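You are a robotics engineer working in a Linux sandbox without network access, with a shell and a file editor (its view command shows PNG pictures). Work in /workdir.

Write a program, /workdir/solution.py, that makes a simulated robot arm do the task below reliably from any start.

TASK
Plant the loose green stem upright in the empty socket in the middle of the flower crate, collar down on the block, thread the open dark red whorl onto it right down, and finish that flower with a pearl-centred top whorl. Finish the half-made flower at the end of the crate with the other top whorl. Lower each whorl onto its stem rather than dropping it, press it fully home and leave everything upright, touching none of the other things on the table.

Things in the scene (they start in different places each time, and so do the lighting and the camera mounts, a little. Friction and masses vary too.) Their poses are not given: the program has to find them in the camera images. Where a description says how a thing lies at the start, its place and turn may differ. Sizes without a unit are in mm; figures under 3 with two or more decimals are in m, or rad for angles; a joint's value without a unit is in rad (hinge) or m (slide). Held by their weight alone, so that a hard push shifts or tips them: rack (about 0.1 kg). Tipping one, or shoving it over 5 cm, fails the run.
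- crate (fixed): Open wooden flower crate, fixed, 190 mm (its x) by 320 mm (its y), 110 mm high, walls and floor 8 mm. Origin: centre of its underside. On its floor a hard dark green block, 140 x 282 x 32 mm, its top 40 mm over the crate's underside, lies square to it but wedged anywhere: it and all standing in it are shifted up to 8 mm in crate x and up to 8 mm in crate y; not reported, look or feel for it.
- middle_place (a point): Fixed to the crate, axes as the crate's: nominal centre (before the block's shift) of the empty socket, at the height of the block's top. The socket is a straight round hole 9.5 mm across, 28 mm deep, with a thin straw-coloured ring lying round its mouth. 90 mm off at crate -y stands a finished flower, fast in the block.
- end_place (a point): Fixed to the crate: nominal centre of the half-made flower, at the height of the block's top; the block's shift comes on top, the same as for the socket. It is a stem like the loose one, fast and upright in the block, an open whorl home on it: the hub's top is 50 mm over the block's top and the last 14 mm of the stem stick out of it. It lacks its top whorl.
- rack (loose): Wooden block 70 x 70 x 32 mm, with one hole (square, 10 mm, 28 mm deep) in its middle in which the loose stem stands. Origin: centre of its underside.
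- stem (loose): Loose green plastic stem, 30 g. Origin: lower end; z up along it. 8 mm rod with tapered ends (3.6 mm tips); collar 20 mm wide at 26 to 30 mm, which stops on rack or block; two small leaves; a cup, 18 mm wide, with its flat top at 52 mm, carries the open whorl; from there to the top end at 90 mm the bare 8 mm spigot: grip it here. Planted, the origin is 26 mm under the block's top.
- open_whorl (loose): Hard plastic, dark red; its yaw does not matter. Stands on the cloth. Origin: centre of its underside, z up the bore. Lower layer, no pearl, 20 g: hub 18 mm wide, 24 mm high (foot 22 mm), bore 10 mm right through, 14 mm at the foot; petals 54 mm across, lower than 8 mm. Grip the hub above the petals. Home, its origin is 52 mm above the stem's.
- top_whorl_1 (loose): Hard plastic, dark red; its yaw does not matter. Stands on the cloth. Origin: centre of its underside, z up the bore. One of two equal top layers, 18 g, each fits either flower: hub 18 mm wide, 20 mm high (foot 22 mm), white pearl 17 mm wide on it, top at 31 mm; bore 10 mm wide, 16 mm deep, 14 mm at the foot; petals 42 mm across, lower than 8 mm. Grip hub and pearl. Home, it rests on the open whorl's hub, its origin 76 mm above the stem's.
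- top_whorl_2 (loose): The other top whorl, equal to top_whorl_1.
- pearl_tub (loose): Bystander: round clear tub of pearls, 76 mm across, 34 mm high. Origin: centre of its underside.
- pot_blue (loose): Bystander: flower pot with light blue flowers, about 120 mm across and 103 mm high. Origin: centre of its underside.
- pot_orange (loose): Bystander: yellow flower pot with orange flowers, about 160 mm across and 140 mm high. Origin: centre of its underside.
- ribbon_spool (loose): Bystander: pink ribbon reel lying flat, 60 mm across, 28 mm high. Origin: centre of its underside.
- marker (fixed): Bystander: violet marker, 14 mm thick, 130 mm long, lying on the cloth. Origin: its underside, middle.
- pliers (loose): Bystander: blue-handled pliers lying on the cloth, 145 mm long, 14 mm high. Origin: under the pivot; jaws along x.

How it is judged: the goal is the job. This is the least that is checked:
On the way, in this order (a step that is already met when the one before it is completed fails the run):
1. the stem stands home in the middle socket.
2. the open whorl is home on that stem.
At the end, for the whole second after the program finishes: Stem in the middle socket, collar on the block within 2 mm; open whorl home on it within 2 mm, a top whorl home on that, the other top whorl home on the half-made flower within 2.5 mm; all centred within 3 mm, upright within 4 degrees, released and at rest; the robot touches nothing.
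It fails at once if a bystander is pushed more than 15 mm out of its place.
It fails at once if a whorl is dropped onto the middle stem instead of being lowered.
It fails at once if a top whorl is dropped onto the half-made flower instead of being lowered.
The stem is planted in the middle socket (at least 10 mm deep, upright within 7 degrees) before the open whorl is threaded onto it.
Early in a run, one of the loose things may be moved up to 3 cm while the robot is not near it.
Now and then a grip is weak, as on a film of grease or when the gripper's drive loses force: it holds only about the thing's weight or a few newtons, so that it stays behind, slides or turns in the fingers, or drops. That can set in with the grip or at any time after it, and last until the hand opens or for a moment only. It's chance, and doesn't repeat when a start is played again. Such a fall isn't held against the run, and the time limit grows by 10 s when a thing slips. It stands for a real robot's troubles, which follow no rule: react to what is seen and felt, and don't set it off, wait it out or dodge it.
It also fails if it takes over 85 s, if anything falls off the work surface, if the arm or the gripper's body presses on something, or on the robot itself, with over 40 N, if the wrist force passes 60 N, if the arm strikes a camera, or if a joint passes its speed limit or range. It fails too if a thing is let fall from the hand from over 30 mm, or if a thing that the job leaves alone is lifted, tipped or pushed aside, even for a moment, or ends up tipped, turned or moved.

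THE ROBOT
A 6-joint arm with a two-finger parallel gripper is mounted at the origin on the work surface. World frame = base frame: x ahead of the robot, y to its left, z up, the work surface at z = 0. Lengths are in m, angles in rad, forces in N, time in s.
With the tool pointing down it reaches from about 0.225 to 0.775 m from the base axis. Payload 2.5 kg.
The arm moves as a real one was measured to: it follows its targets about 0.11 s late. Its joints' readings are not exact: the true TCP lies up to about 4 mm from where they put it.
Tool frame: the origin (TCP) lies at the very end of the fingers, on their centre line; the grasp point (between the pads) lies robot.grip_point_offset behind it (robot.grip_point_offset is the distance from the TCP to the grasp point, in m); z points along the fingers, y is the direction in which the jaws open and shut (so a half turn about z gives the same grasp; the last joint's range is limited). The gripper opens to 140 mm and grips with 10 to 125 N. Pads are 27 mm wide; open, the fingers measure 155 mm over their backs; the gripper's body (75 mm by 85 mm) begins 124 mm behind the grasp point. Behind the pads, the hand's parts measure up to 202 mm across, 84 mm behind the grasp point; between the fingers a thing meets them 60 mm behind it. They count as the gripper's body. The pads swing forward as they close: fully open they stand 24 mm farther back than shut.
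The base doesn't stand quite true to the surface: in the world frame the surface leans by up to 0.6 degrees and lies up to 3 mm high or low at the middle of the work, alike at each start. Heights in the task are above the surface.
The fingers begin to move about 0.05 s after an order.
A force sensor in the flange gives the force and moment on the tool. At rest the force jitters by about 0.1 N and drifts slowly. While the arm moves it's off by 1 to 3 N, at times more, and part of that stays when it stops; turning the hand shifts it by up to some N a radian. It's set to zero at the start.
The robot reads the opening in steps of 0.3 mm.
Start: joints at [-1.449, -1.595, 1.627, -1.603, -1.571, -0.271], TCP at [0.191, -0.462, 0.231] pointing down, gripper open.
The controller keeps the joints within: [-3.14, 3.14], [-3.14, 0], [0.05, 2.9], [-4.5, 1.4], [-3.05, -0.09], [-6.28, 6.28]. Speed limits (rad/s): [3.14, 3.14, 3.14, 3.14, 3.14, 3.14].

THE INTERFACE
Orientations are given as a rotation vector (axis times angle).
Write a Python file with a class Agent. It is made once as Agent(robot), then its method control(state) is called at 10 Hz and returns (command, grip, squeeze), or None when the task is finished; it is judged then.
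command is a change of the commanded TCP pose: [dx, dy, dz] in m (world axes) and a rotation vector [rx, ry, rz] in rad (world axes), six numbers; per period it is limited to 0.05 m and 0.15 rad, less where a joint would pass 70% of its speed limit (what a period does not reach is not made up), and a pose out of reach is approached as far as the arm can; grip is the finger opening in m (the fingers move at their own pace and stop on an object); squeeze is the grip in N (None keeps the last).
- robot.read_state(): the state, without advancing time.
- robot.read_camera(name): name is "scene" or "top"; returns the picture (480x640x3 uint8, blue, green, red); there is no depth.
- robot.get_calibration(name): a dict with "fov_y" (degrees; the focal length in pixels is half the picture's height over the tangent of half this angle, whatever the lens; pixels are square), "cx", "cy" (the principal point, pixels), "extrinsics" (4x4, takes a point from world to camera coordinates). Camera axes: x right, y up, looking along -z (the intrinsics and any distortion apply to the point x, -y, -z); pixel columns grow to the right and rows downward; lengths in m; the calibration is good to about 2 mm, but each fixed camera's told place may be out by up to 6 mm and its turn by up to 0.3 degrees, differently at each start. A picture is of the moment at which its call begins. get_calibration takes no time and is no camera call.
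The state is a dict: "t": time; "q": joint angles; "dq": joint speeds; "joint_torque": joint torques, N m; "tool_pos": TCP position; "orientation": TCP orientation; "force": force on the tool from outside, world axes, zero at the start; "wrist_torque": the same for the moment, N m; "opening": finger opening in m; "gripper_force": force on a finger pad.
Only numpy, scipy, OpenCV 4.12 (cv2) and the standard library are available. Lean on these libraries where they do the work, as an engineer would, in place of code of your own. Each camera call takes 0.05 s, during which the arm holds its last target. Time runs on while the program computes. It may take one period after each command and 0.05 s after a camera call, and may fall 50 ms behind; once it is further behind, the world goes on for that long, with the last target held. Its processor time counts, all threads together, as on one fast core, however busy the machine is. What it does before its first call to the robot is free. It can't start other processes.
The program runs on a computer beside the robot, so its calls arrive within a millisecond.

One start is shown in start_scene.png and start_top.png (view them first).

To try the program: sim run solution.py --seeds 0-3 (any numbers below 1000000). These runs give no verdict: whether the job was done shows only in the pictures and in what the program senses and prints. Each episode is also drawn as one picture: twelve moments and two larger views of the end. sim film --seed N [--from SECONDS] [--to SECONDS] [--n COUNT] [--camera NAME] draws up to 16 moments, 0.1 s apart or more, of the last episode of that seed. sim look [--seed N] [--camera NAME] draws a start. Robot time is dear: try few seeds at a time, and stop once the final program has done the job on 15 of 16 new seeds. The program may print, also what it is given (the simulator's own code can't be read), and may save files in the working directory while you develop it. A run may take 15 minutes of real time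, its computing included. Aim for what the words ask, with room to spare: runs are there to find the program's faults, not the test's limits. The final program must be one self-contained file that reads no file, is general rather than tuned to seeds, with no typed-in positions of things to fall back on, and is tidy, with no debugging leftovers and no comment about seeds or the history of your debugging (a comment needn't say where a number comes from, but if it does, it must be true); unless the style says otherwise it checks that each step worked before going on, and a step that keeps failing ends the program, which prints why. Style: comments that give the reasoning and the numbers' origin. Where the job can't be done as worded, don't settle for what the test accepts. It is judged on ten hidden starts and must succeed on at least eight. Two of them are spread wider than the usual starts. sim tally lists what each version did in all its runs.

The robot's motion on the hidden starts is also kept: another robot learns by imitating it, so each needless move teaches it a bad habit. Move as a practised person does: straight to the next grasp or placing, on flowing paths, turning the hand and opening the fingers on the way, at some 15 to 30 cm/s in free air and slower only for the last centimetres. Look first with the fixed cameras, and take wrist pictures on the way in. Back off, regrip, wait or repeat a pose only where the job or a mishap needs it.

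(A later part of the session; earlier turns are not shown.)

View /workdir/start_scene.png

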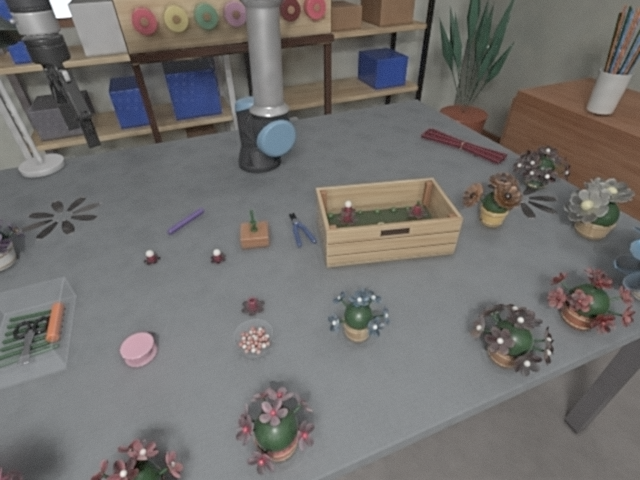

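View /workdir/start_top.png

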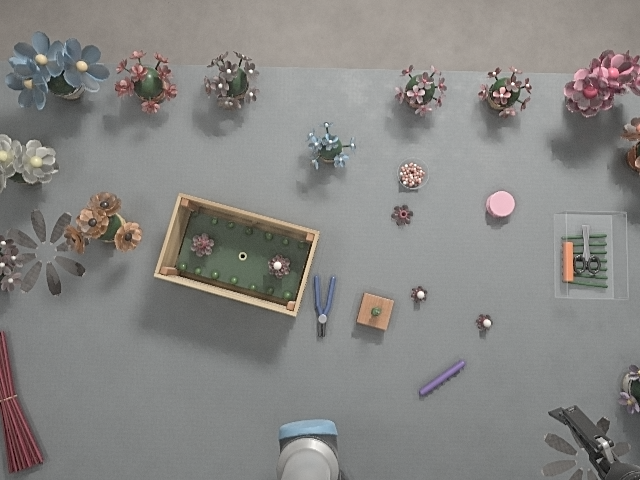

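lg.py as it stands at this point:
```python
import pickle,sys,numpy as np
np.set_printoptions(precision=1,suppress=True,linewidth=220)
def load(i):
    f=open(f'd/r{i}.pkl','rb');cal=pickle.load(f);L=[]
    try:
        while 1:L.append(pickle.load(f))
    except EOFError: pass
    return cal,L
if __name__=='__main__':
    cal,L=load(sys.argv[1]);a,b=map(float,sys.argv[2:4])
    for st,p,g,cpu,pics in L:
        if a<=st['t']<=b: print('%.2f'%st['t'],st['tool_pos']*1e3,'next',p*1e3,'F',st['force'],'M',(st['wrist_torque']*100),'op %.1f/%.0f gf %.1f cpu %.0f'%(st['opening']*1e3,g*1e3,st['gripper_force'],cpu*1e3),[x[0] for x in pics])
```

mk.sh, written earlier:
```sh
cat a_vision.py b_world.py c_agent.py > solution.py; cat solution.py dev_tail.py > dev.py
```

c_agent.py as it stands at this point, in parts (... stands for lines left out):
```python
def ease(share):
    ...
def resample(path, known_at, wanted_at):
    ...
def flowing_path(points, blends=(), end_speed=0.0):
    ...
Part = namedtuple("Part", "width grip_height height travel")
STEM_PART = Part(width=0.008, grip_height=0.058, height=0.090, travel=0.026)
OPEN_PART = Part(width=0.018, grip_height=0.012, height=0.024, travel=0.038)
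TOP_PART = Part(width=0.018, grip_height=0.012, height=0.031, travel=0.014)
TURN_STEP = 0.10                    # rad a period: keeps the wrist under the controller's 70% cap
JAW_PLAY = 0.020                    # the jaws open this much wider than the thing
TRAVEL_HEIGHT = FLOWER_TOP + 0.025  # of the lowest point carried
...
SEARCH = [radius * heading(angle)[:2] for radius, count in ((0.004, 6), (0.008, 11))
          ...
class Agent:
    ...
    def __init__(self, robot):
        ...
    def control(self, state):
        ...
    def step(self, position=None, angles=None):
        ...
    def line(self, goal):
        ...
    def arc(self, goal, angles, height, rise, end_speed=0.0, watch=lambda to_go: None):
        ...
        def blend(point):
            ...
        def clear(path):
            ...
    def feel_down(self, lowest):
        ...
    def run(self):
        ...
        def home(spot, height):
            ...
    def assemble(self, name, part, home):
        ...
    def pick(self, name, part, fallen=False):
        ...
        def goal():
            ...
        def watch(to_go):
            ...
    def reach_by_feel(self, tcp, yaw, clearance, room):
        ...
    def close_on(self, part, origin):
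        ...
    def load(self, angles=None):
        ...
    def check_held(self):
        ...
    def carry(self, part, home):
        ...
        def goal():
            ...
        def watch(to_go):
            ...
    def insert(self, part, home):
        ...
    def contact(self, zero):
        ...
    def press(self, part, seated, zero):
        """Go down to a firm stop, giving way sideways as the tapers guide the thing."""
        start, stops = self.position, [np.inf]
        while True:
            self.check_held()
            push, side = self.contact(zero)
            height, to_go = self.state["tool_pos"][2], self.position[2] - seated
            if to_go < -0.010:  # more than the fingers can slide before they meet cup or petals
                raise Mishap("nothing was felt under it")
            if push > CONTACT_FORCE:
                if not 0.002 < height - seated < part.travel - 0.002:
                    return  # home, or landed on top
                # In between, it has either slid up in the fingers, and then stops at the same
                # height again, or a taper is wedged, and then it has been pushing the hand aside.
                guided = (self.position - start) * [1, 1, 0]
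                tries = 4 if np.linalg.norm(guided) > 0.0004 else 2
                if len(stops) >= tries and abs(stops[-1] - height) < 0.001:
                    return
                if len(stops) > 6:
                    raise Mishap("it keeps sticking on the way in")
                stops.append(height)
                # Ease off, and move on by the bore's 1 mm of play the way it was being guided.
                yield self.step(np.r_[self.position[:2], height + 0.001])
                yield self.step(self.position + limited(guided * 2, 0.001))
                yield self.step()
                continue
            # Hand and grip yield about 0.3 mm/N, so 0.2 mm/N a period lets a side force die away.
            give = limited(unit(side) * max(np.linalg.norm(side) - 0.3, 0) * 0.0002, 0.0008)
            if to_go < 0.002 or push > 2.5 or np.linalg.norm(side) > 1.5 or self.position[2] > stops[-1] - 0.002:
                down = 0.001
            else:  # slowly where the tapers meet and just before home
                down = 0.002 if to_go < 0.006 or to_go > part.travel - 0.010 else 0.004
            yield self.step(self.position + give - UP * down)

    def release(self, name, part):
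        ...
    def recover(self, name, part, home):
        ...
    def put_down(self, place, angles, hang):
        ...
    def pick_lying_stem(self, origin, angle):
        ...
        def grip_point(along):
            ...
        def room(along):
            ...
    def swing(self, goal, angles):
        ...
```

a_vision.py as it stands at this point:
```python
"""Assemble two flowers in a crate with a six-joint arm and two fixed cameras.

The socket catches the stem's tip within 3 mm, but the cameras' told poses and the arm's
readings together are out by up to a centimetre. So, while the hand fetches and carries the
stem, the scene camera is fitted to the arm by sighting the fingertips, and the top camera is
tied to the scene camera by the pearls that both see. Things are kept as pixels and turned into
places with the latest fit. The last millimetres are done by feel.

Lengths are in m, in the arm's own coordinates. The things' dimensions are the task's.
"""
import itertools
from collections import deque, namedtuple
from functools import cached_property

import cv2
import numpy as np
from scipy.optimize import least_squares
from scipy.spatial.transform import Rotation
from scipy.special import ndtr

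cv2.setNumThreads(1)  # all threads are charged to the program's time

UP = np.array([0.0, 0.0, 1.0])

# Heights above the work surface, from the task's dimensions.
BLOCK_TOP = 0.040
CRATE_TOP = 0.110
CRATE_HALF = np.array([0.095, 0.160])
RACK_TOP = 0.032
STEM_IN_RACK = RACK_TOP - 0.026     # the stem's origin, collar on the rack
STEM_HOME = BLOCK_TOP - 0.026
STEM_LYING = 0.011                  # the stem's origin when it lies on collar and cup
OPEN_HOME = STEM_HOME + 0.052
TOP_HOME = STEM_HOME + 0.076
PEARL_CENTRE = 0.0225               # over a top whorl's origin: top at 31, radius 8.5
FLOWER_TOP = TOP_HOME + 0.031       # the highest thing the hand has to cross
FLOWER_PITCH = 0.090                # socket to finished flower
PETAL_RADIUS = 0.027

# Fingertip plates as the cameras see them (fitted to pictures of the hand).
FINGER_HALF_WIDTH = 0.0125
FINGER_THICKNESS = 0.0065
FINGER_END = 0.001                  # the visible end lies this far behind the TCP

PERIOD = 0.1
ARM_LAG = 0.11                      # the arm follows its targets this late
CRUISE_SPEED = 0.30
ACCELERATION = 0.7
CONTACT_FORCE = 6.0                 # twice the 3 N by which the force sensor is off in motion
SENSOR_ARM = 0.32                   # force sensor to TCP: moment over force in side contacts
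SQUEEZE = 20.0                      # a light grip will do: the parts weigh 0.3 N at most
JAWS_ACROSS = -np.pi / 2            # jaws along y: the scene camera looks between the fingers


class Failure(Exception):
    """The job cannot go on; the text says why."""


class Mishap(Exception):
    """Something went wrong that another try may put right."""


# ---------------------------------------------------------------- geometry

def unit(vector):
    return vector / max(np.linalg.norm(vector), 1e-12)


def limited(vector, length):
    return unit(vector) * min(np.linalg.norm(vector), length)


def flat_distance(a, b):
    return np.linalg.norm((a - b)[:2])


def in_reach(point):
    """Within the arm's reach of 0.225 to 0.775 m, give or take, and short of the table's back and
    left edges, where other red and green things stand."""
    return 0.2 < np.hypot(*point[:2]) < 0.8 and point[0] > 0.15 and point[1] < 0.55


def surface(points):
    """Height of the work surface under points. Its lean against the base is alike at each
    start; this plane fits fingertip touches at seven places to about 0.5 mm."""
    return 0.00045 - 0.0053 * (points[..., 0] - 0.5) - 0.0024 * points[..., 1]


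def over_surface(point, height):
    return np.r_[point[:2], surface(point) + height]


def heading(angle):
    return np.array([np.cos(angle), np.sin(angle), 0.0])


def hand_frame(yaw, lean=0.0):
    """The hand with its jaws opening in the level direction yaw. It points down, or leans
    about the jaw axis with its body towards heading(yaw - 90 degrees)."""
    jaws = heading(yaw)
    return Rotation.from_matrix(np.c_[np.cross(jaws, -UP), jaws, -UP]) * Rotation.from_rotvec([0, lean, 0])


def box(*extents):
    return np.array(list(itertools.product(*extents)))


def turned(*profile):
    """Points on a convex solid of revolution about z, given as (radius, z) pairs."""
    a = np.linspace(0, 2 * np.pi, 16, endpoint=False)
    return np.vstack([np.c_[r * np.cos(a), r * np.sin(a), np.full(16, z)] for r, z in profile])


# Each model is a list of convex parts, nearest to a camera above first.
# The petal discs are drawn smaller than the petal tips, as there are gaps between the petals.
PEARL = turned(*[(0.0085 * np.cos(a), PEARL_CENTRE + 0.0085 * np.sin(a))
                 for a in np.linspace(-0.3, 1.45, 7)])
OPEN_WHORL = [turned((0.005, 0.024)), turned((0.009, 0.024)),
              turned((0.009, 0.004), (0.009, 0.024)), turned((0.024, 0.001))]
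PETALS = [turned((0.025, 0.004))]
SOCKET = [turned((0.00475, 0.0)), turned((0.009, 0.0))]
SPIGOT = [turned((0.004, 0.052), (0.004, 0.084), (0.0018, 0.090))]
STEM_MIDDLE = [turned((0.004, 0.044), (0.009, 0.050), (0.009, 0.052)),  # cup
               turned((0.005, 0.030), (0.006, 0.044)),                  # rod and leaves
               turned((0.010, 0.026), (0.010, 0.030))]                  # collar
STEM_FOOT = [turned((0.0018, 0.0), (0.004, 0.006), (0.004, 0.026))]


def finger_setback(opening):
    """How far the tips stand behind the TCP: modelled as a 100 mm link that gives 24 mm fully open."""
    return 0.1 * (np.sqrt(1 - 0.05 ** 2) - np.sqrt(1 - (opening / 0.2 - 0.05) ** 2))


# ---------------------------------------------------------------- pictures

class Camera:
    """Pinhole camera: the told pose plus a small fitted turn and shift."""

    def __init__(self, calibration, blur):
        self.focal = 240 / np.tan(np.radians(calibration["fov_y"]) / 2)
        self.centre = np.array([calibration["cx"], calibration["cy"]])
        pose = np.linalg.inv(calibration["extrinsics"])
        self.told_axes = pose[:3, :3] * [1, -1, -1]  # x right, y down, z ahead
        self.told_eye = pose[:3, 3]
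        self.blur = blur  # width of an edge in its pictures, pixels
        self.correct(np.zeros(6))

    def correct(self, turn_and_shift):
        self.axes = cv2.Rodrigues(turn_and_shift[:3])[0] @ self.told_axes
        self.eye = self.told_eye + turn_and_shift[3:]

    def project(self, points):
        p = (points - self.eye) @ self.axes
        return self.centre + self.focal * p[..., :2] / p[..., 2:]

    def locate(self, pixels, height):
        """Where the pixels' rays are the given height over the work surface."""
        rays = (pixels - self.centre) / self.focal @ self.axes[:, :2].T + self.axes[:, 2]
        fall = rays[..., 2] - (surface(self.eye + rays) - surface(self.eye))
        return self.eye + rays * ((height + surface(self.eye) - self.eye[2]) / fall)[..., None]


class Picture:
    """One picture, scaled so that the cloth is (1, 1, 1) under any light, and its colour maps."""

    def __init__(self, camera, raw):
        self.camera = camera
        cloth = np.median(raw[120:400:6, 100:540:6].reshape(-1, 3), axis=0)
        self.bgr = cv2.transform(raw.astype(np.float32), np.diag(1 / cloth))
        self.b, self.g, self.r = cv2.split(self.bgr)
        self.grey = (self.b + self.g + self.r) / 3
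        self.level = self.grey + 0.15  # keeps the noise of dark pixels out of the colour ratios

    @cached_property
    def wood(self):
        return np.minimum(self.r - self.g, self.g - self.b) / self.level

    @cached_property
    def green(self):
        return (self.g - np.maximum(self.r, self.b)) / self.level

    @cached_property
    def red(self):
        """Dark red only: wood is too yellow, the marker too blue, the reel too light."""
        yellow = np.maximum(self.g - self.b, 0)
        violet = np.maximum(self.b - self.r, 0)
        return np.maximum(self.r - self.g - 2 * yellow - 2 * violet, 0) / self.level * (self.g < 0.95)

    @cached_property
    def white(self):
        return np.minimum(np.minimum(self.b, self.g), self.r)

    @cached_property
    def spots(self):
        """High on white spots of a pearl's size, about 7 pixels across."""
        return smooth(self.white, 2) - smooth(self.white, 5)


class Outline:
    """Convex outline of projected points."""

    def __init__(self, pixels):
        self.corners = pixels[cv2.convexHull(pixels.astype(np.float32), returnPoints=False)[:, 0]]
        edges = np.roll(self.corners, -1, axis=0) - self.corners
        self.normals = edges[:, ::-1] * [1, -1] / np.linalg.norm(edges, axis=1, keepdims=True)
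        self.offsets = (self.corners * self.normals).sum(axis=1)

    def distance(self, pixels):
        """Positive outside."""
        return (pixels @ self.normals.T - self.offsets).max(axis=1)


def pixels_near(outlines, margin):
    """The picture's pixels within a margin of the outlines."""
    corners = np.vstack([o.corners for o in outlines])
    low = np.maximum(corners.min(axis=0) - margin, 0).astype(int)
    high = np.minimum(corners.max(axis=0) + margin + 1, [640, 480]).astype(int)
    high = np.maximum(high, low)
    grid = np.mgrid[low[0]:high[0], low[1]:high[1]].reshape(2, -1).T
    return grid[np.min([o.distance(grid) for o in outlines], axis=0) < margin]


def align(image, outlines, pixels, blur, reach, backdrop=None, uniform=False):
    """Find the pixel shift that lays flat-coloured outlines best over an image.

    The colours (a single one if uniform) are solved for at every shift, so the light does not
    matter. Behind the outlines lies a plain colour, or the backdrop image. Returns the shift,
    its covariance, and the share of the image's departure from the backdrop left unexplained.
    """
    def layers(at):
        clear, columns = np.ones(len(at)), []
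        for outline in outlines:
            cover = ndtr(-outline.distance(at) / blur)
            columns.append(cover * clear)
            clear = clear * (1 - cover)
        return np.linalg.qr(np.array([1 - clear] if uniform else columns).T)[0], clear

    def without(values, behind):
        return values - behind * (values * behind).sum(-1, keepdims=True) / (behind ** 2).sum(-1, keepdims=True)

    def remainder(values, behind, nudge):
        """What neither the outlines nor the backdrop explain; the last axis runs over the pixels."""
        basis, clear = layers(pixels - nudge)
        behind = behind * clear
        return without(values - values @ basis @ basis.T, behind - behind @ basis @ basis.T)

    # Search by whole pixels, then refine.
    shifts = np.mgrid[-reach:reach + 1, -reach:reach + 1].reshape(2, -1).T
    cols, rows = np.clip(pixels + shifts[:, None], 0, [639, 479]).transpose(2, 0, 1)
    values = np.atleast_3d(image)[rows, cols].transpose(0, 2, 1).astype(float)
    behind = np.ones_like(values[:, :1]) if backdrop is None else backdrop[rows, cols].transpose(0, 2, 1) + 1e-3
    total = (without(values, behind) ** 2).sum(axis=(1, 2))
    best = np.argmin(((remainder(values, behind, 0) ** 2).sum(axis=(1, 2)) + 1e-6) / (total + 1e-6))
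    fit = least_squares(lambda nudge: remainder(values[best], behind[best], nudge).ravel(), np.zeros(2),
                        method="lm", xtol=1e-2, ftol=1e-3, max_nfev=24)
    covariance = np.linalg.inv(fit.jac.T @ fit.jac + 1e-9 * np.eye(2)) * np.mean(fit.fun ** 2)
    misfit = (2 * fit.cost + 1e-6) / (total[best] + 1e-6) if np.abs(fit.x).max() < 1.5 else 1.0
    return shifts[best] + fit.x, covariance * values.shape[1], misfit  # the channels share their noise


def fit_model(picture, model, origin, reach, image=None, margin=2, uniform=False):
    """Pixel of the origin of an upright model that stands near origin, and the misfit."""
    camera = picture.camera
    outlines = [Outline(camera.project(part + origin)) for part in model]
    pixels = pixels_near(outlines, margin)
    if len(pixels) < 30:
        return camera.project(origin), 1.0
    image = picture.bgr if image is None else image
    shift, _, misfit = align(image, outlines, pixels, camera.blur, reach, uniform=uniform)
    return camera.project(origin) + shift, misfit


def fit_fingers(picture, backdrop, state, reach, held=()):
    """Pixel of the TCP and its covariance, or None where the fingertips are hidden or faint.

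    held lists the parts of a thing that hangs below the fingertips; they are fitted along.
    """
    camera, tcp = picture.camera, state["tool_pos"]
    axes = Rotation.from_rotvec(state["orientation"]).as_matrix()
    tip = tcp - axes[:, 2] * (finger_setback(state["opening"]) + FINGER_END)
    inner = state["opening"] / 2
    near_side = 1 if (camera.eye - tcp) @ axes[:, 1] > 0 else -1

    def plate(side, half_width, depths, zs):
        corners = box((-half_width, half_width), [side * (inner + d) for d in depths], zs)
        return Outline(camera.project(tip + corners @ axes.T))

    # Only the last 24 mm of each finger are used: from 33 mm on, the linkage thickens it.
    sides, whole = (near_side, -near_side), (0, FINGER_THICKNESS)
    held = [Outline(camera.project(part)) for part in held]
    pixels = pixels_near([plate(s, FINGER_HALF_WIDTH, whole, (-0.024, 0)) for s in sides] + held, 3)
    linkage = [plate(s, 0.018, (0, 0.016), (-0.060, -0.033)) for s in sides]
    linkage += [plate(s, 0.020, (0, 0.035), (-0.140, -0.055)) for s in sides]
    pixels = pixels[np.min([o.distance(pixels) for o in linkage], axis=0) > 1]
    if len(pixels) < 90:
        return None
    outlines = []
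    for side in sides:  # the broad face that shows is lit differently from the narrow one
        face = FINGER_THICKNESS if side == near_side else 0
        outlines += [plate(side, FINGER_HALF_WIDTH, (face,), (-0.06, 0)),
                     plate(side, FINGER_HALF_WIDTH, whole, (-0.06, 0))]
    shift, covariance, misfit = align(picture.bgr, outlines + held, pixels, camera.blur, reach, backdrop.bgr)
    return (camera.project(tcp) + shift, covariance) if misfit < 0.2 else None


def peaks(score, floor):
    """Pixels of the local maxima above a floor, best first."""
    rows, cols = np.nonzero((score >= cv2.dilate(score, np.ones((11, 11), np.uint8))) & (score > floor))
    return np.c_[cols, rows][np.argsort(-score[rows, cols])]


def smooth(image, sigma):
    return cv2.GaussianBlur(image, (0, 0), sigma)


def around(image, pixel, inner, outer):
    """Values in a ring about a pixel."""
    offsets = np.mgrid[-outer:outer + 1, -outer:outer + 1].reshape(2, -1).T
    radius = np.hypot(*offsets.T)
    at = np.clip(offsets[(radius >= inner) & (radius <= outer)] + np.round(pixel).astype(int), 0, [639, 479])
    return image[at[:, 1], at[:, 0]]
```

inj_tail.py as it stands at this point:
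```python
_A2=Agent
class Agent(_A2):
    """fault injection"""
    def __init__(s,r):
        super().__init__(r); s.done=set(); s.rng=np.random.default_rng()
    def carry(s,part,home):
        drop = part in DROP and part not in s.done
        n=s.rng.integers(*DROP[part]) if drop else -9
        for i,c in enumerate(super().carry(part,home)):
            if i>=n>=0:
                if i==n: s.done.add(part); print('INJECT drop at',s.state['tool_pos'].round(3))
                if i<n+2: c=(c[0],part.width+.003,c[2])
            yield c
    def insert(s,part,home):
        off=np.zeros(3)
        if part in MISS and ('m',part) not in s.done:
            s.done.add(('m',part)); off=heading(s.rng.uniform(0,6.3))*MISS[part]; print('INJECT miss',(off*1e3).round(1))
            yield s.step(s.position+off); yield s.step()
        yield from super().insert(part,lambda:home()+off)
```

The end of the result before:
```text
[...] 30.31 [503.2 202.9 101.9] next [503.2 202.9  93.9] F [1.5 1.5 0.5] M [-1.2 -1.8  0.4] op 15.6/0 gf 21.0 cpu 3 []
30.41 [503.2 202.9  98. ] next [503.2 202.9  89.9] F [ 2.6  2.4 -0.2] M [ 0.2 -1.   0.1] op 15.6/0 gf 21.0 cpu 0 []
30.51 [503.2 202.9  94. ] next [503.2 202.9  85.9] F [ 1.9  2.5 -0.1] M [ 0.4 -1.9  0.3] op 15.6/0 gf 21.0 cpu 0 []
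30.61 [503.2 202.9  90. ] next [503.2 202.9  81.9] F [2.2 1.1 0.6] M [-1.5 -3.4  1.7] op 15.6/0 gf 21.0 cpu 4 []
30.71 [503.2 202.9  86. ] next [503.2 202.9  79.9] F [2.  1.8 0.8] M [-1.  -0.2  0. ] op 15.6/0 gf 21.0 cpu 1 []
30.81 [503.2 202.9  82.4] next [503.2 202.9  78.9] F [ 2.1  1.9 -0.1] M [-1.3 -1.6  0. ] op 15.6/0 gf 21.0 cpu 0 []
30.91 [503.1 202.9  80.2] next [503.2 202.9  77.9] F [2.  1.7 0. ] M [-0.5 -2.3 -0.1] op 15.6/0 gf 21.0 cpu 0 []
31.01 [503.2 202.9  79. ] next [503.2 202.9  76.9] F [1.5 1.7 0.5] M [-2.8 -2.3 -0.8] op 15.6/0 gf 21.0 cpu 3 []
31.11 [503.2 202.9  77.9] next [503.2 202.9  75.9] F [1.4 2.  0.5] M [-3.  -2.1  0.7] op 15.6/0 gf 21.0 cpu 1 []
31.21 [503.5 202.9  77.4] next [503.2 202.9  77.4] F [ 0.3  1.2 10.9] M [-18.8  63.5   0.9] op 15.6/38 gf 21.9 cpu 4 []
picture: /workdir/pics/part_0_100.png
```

```bash
cd /workdir && python - <<'E'
def sub(f,a,b):
    s=open(f).read();assert s.count(a)==1,(f,a);open(f,'w').write(s.replace(a,b))
f='c_agent.py'
sub(f,'''            if to_go < -0.010:  # more than the fingers can slide before they meet cup or petals
''','''            # In a weak grip the fingers slide on, 8 mm or so, and press on the cup or the petals.
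            if to_go < -0.014:
''')
sub(f,"return  # home, or landed on top","return  # home, or landed on top")
sub('a_vision.py','SENSOR_ARM = 0.32 ','SENSOR_ARM = 0.30 ')
E
sh mk.sh; cat mk.sh; (cat dev.py; echo "DROP={};MISS={TOP_PART:.003,OPEN_PART:.003}"; sed 's/(.m.,part) not in s.done/True/' inj_tail.py) > i1.py; sim run i1.py --seeds 100,41,42,44 | tee o.txt
```

```text
cat a_vision.py b_world.py c_agent.py > solution.py; cat solution.py dev_tail.py > dev.py
seed 100: ran (9.11 s, 0.06 s of it while the program computed)
  peaks (forces smoothed over 0.04 s; joint_speed as a share of its limit): {'wrist_N': 21.25, 'joint_speed': 0.23}
  printed:
    log 2242762858
      press 7.8 [-1.1 -1.4 -0.5] 12.8 [-3.3 -1. ] slide 0.0 yaw -90
    Traceback (most recent call last):
      File "/workdir/i1.py", line 1129, in control
        try: c=super().control(st)
               ~~~~~~~~~~~~~~~^^^^
      File "/workdir/i1.py", line 738, in control
        return next(self.job, None)
      File "/workdir/i1.py", line 823, in run
        yield from self.assemble("stem", STEM_PART, home(world.socket, STEM_HOME))
      File "/workdir/i1.py", line 842, in assemble
        print(f"{self.state['t']:.1f} s, {name}: pressed home, {short * 1000:+.1f} mm from the expected height")
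                                                                ~~~~~~^~~~~~
    TypeError: unsupported operand type(s) for *: 'NoneType' and 'int'
    
    n 26 3 end 7.8 lag 11.7
seed 41: ran (9.28 s, 0.18 s of it while the program computed)
  peaks (forces smoothed over 0.04 s; joint_speed as a share of its limit): {'wrist_N': 18.47, 'joint_speed': 0.2}
  printed:
    log 2242787722
      press 8.0 [-0.5 -0.2 -0.1] 12.7 [-3.3  0.1] slide 0.0 yaw -90
    Traceback (most recent call last):
      File "/workdir/i1.py", line 1129, in control
        try: c=super().control(st)
               ~~~~~~~~~~~~~~~^^^^
      File "/workdir/i1.py", line 738, in control
        return next(self.job, None)
      File "/workdir/i1.py", line 823, in run
        yield from self.assemble("stem", STEM_PART, home(world.socket, STEM_HOME))
      File "/workdir/i1.py", line 842, in assemble
        print(f"{self.state['t']:.1f} s, {name}: pressed home, {short * 1000:+.1f} mm from the expected height")
                                                                ~~~~~~^~~~~~
    TypeError: unsupported operand type(s) for *: 'NoneType' and 'int'
    
    n 23 4 end 8.0 lag 1.9
seed 42: ran (9.26 s, 0.16 s of it while the program computed)
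  peaks (forces smoothed over 0.04 s; joint_speed as a share of its limit): {'wrist_N': 19.68, 'joint_speed': 0.21}
  printed:
    log 2242780952
      press 8.0 [-0.   0.  -0.2] 13.7 [-2.9 -0. ] slide 0.0 yaw -90
    Traceback (most recent call last):
      File "/workdir/i1.py", line 1129, in control
        try: c=super().control(st)
               ~~~~~~~~~~~~~~~^^^^
      File "/workdir/i1.py", line 738, in control
        return next(self.job, None)
      File "/workdir/i1.py", line 823, in run
        yield from self.assemble("stem", STEM_PART, home(world.socket, STEM_HOME))
      File "/workdir/i1.py", line 842, in assemble
        print(f"{self.state['t']:.1f} s, {name}: pressed home, {short * 1000:+.1f} mm from the expected height")
                                                                ~~~~~~^~~~~~
    TypeError: unsupported operand type(s) for *: 'NoneType' and 'int'
    
    n 26 4 end 8.0 lag 2.6
seed 44: ran (8.75 s, 0.05 s of it while the program computed)
  peaks (forces smoothed over 0.04 s; joint_speed as a share of its limit): {'wrist_N': 15.97, 'joint_speed': 0.22}
  printed:
    log 2242771066
      press 7.5 [-0.4 -0.1  0. ] 7.0 [-1.6 -0.1] slide 0.0 yaw -90
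    Traceback (most recent call last):
      File "/workdir/i1.py", line 1129, in control
        try: c=super().control(st)
               ~~~~~~~~~~~~~~~^^^^
      File "/workdir/i1.py", line 738, in control
        return next(self.job, None)
      File "/workdir/i1.py", line 823, in run
        yield from self.assemble("stem", STEM_PART, home(world.socket, STEM_HOME))
      File "/workdir/i1.py", line 842, in assemble
        print(f"{self.state['t']:.1f} s, {name}: pressed home, {short * 1000:+.1f} mm from the expected height")
                                                                ~~~~~~^~~~~~
    TypeError: unsupported operand type(s) for *: 'NoneType' and 'int'
    
    n 24 4 end 7.5 lag 8.0
seed 41 drawn, picture: /workdir/pics/film_75_41.png
seed 42 drawn, picture: /workdir/pics/film_75_42.png
seed 44 drawn, picture: /workdir/pics/film_75_44.png
seed 100 drawn, picture: /workdir/pics/film_75_100.png
4 run
```

```bash
cd /workdir && sed -i 's/        yield from super().insert(part,lambda:home()+off)/        return (yield from super().insert(part,lambda:home()+off))/' inj_tail.py; (cat dev.py; echo "DROP={};MISS={TOP_PART:.003,OPEN_PART:.003}"; sed 's/(.m.,part) not in s.done/True/' inj_tail.py) > i1.py; sim run i1.py --seeds 100,41,42,44 | tee o.txt
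```

```text
seed 100: ran (34.81 s, 0.06 s of it while the program computed)
  peaks (forces smoothed over 0.04 s; joint_speed as a share of its limit): {'wrist_N': 15.64, 'joint_speed': 0.23}
  printed:
    log 2244040381
      press 7.8 [-1.1 -1.6  0.5] 13.2 [-3.3 -0.8] slide 0.0 yaw -90
    7.8 s, stem: pressed home, +0.5 mm from the expected height
      moved top whorl 2 top [-19.2   7.7   0.1]
    INJECT miss [ 2.6 -1.6  0. ]
      press 15.7 [-0.2  0.  -0.4] 13.3 [-2.7 -0.3] slide 0.0 yaw -90
    15.7 s, open whorl: pressed home, -0.4 mm from the expected height
    INJECT miss [ 2.5 -1.7  0. ]
      press 23.0 [-0.1  0.  -0.4] 11.2 [-1.1  0.1] slide 0.0 yaw -90
    23.0 s, top whorl 1: pressed home, -0.4 mm from the expected height
    26.6 s, top whorl 2: the grip went weak
    INJECT miss [-0.8 -2.9  0. ]
      press 32.7 [-0.4  0.6 -0.4] 12.1 [-3. -1.] slide 0.0 yaw -90
    32.7 s, top whorl 2: pressed home, -0.4 mm from the expected height
    n 30 3 end 33.5 lag 10.9
seed 41: ran (30.96 s, 0.11 s of it while the program computed)
  peaks (forces smoothed over 0.04 s; joint_speed as a share of its limit): {'wrist_N': 14.67, 'joint_speed': 0.22}
  printed:
    log 2244050175
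      press 7.9 [-0.5 -0.2 -0.1] 12.1 [-3.2  0.1] slide 0.0 yaw -90
    7.9 s, stem: pressed home, -0.1 mm from the expected height
    INJECT miss [2.2 2.1 0. ]
      press 15.9 [-0.  -0.   0.3] 6.0 [-1.4 -1.1] slide 0.0 yaw -90
    15.9 s, open whorl: pressed home, +0.3 mm from the expected height
      moved top whorl 1 scene [26.7  0.1 -0.1]
    INJECT miss [ 3.  -0.5  0. ]
      press 21.9 [-0.1 -0.  -0.3] 8.9 [-1.2  0.1] slide 0.0 yaw -90
    21.9 s, top whorl 1: pressed home, -0.3 mm from the expected height
    INJECT miss [2.9 0.8 0. ]
      press 28.8 [-1.1 -0.2 -0.2] 13.0 [-3.9 -0.3] slide 0.0 yaw -90
    28.8 s, top whorl 2: pressed home, -0.2 mm from the expected height
    n 27 4 end 29.6 lag 1.2
seed 42: ran (34.8 s)
  peaks (forces smoothed over 0.04 s; joint_speed as a share of its limit): {'wrist_N': 15.22, 'joint_speed': 0.21}
  printed:
    log 2244057907
      press 7.8 [-0.   0.  -0.2] 13.6 [-2.9 -0. ] slide 0.0 yaw -90
    7.8 s, stem: pressed home, -0.2 mm from the expected height
      moved top whorl 2 top [-27.    8.4   0.1]
    INJECT miss [ 0.5 -3.   0. ]
      press 16.4 [-0.   0.1  0.4] 7.9 [-0.7  2.5] slide 0.0 yaw -90
    16.4 s, open whorl: pressed home, +0.4 mm from the expected height
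    INJECT miss [-0.1 -3.   0. ]
      press 24.6 [-0.   0.1 -8.2] 11.3 [-0.4  1.3] slide 0.0 yaw -90
    24.6 s, top whorl 1: pressed home, -8.2 mm from the expected height
    INJECT miss [-1.2 -2.8  0. ]
      press 32.6 [ 0.7  3.3 -0.4] 13.3 [-3.6 -0.6] slide 0.0 yaw -90
    32.6 s, top whorl 2: pressed home, -0.4 mm from the expected height
    n 31 4 end 33.5 lag -2.2
seed 44: ran (30.65 s, 0.1 s of it while the program computed)
  peaks (forces smoothed over 0.04 s; joint_speed as a share of its limit): {'wrist_N': 17.81, 'joint_speed': 0.25}
  printed:
    log 2244051694
      press 7.5 [-0.3 -0.1  0. ] 7.2 [-1.7 -0. ] slide 0.0 yaw -90
    7.5 s, stem: pressed home, +0.0 mm from the expected height
      moved open whorl top [-21.7 -10.9   0.1]
    INJECT miss [2.7 1.4 0. ]
      press 15.7 [-0.  -0.   0.4] 9.9 [-2.  -0.7] slide 0.0 yaw -90
    15.7 s, open whorl: pressed home, +0.4 mm from the expected height
    INJECT miss [-2.7  1.3  0. ]
      press 21.9 [ 0.1 -0.  -0.3] 11.3 [ 1.2 -0.6] slide 0.0 yaw -90
    21.9 s, top whorl 1: pressed home, -0.3 mm from the expected height
    INJECT miss [ 2.9 -0.9  0. ]
      press 28.5 [-1.4  0.8 -0.3] 15.9 [-4.6 -0.8] slide 0.0 yaw -90
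    28.5 s, top whorl 2: pressed home, -0.3 mm from the expected height
    n 28 4 end 29.3 lag 10.8
seed 41 drawn, picture: /workdir/pics/film_79_41.png
seed 42 drawn, picture: /workdir/pics/film_79_42.png
seed 44 drawn, picture: /workdir/pics/film_79_44.png
seed 100 drawn, picture: /workdir/pics/film_79_100.png
4 run
```

View /workdir/pics/film_79_42.png

```bash
cd /workdir && python lg.py 2244057907 22.0 25 | cut -c1-140; awk 'length>120' solution.py; python -m pyflakes solution.py 2>&1 | head; sed -n '/def insert/,/def release/p' solution.py
```

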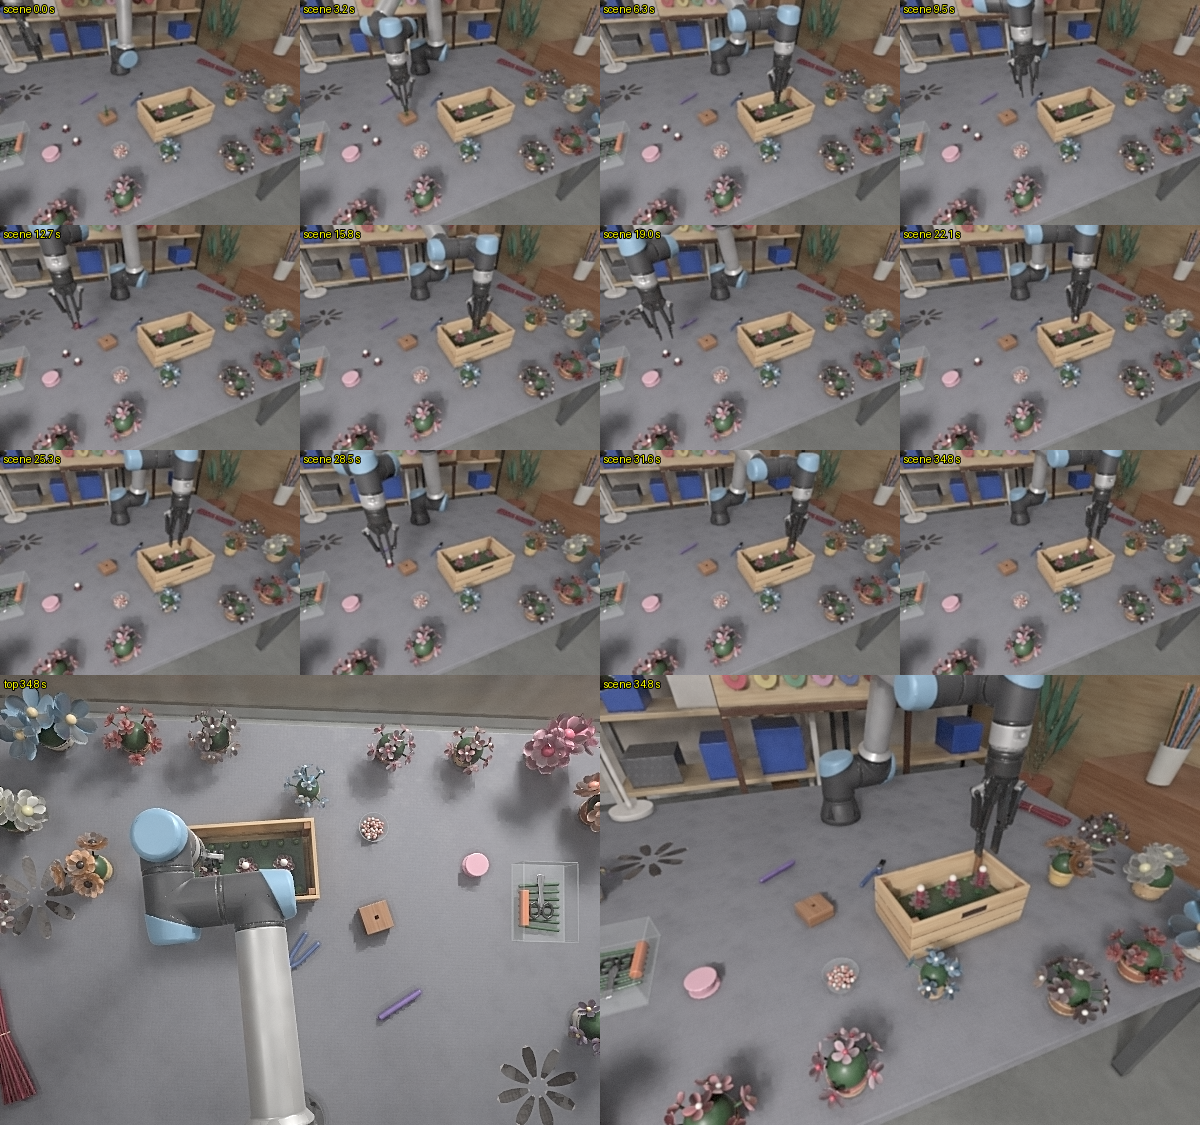

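```text
22.05 [616.4 108.6 154.5] next [620.4 129.7 138.2] F [-0.5 -0.3  0.3] M [12.1 -0.5 -0.1] op 17.3/0 gf 2.6 cpu 2 []
22.15 [619.2 122.8 148. ] next [620.4 129.7 125.7] F [-1.   0.7  0.5] M [15.6 -2.1 -3.7] op 17.3/0 gf 2.6 cpu 1 []
22.25 [620.3 128.6 137.9] next [620.4 129.7 119.5] F [-0.7  0.4 -0.6] M [ 8.6  0.5 -1.3] op 17.3/0 gf 2.6 cpu 0 []
22.35 [620.2 129.6 126.9] next [620.3 126.7 119.5] F [-0.3  0.7 -1.6] M [ 0.8  0.9 -0.4] op 17.3/0 gf 2.6 cpu 3 []
22.45 [620.1 129.1 120.7] next [620.3 126.7 119.5] F [-0.1  1.4 -1.2] M [4.1 2.3 1.8] op 17.3/0 gf 2.6 cpu 0 []
22.55 [620.2 127.3 119.6] next [620.3 126.7 117.5] F [-0.9  0.4 -0.2] M [-3.5  2.1  2. ] op 17.3/0 gf 2.6 cpu 4 []
22.65 [620.4 126.8 119.1] next [620.3 126.7 115.5] F [-0.6  0.6  0.1] M [-0.7  1.5  2. ] op 17.3/0 gf 2.6 cpu 4 []
22.75 [620.4 126.7 117.5] next [620.3 126.7 113.5] F [0.  0.4 0.1] M [-1.9  1.4  0.8] op 17.3/0 gf 2.6 cpu 3 []
22.85 [620.3 126.7 115.5] next [620.3 126.7 111.5] F [-0.1 -0.4 -0.2] M [-1.   2.2 -1.6] op 17.3/0 gf 2.6 cpu 0 []
22.95 [620.3 126.7 113.5] next [620.3 126.7 109.5] F [-0.2 -0.6  0.6] M [-4.  -1.  -2.8] op 17.3/0 gf 2.6 cpu 0 []
23.05 [620.3 126.7 111.5] next [620.3 126.7 107.5] F [-0.3 -0.3  0.4] M [ 0.7 -1.4 -0.9] op 17.3/0 gf 2.6 cpu 3 []
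23.15 [620.3 126.7 109.5] next [620.3 126.7 105.5] F [-0.4 -0.7 -0.5] M [ 1.7  3.7 -2.7] op 17.3/0 gf 2.6 cpu 3 []
23.25 [620.3 126.7 107.5] next [620.3 126.7 103.5] F [-0.1 -0.5 -0.8] M [ 3.   2.7 -4. ] op 17.3/0 gf 2.6 cpu 2 []
23.35 [620.3 126.7 105.5] next [620.3 126.7 102.5] F [ 0.2 -0.3  0.2] M [ 1.1  1.9 -2.2] op 17.3/0 gf 2.6 cpu 1 []
23.45 [620.3 126.7 103.7] next [620.3 126.7 101.5] F [-0.1 -0.4 -0.5] M [ 0.6  0.1 -1.5] op 17.3/0 gf 2.6 cpu 0 []
23.55 [620.3 126.7 102.5] next [620.3 126.7 100.5] F [-0.3  0.2 -0. ] M [ 0.5  0.1 -0.3] op 17.3/0 gf 2.6 cpu 3 []
23.65 [620.4 126.7 101.5] next [620.3 126.7  99.5] F [-0.5 -0.4  0.9] M [ 0.5 -1.4 -3.1] op 17.3/0 gf 2.6 cpu 0 []
23.75 [620.4 126.7 100.5] next [620.3 126.7  98.5] F [-0.3 -0.2  1.1] M [ 0.5 -1.6 -1.9] op 17.3/0 gf 2.6 cpu 0 []
23.85 [620.4 126.7  99.5] next [620.3 126.7  97.5] F [ 0.1 -0.1  0.8] M [ 0.  -0.2  0.2] op 17.3/0 gf 2.6 cpu 0 []
23.95 [620.4 126.7  98.5] next [620.3 126.7  96.5] F [0.2 0.5 0.7] M [ 1.4 -2.2  2.5] op 17.3/0 gf 2.6 cpu 0 []
24.05 [620.4 126.7  97.5] next [620.3 126.7  95.5] F [-0.2  0.8  0.7] M [ 1.7 -2.2  2.6] op 17.6/0 gf 2.6 cpu 0 []
24.15 [620.4 126.7  96.5] next [620.3 126.7  94.5] F [-0.2  1.2  0.6] M [1.  0.3 1.4] op 17.6/0 gf 2.6 cpu 0 []
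24.25 [620.4 126.8  95.5] next [620.3 126.7  93.5] F [-0.   1.1  0. ] M [2.9 1.3 2.3] op 17.6/0 gf 2.6 cpu 3 []
24.35 [620.4 126.8  94.5] next [620.3 126.7  92.5] F [-0.5  0.4  0.8] M [2.2 0.  1.2] op 17.6/0 gf 2.6 cpu 4 []
24.45 [620.5 126.8  93.8] next [620.3 126.8  91.5] F [-0.7  0.8  5.4] M [18.7  2.5 -0.7] op 17.6/0 gf 3.7 cpu 0 []
24.55 [620.9 126.9  93.3] next [620.3 126.8  93.3] F [-0.8  0.8 11.2] M [37.  13.5 -2.8] op 18.0/38 gf 6.0 cpu 3 []
24.65 [620.8 126.9  93. ] next [620.3 126.8  96.7] F [-0.3 -0.6  5.3] M [-19.4   1.6  -1.6] op 27.8/38 gf 2.5 cpu 140 ['top']
24.80 [620.3 126.8  93.9] next [620.3 126.8 106.6] F [-0.4  0.1 -0.5] M [-0.3  2.9 -0.4] op 38.0/38 gf 0.0 cpu 0 []
24.90 [620.1 126.8  97.9] next [620.3 126.8 123.2] F [-0.7  0.2 -1.8] M [1.7 5.5 0.4] op 38.0/38 gf 0.0 cpu 0 []
25.00 [620.1 126.8 107.8] next [620.1 123.5 141.4] F [-1.6  0.6 -1.3] M [-0.5  3.6 -1.2] op 38.0/38 gf 0.0 cpu 2 []
    def insert(self, part, home):
        """Press the held thing home, searching round the aim if it lands on top instead.

        Returns how far above the expected height the hand stopped.
        """
        seated = home() - self.load()
        zero = np.median(self.recent_forces, axis=0), self.state["wrist_torque"]
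        # A stop this far above home means that it is not in. Lower down it is in, and has slid
        # in the fingers. The stem's allowance covers its sliding up as far as the cup.
        missed = part.travel - (0.010 if part is STEM_PART else 0.003)
        for offset in [None, *SEARCH]:
            if offset is not None:
                yield self.step(np.r_[self.position[:2], self.state["tool_pos"][2] + 0.002])
                yield self.step(np.r_[seated[:2] + offset, self.position[2] + 0.001])
                yield self.step()
            yield from self.press(part, seated[2], zero)
            short = self.state["tool_pos"][2] - seated[2]
            if short < missed:
                return short
        raise Mishap("it would not go in")

    def contact(self, zero):
        """The upward and the level force on the held thing; zero holds force and moment without contact.

        The level force is taken from the moment, which shows a push at the fingertips to about
        0.2 N, where the force reading of the moving arm is off by 1 N or more.
        """
        arm = hand_frame(*self.angles).apply([0, 0, SENSOR_ARM]) + self.load()
        force, moment = self.state["force"] - zero[0], self.state["wrist_torque"] - zero[1]
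        return force[2], (np.cross(moment, arm) + arm * (arm @ force)) / (arm @ arm) * [1, 1, 0]

    def press(self, part, seated, zero):
        """Go down to a firm stop, giving way sideways as the tapers guide the thing."""
        start, stops = self.position, [np.inf]
        while True:
            self.check_held()
            push, side = self.contact(zero)
            height, to_go = self.state["tool_pos"][2], self.position[2] - seated
            # In a weak grip the fingers slide on, 8 mm or so, and press on the cup or the petals.
            if to_go < -0.014:
                raise Mishap("nothing was felt under it")
            if push > CONTACT_FORCE:
                if not 0.002 < height - seated < part.travel - 0.002:
                    return  # home, or landed on top
                # In between, it has either slid up in the fingers, and then stops at the same
                # height again, or a taper is wedged, and then it has been pushing the hand aside.
                guided = (self.position - start) * [1, 1, 0]
                tries = 4 if np.linalg.norm(guided) > 0.0004 else 2
                if len(stops) >= tries and abs(stops[-1] - height) < 0.001:
                    return
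                if len(stops) > 6:
                    raise Mishap("it keeps sticking on the way in")
                stops.append(height)
                # Ease off, and move on by the bore's 1 mm of play the way it was being guided.
                yield self.step(np.r_[self.position[:2], height + 0.001])
                yield self.step(self.position + limited(guided * 2, 0.001))
                yield self.step()
                continue
            # Hand and grip yield about 0.3 mm/N, so 0.2 mm/N a period lets a side force die away.
            give = limited(unit(side) * max(np.linalg.norm(side) - 0.3, 0) * 0.0002, 0.0008)
            if to_go < 0.002 or push > 2.5 or np.linalg.norm(side) > 1.5 or self.position[2] > stops[-1] - 0.002:
                down = 0.001
            else:  # slowly where the tapers meet and just before home
                down = 0.002 if to_go < 0.006 or to_go > part.travel - 0.010 else 0.004
            yield self.step(self.position + give - UP * down)

    def release(self, name, part):
```

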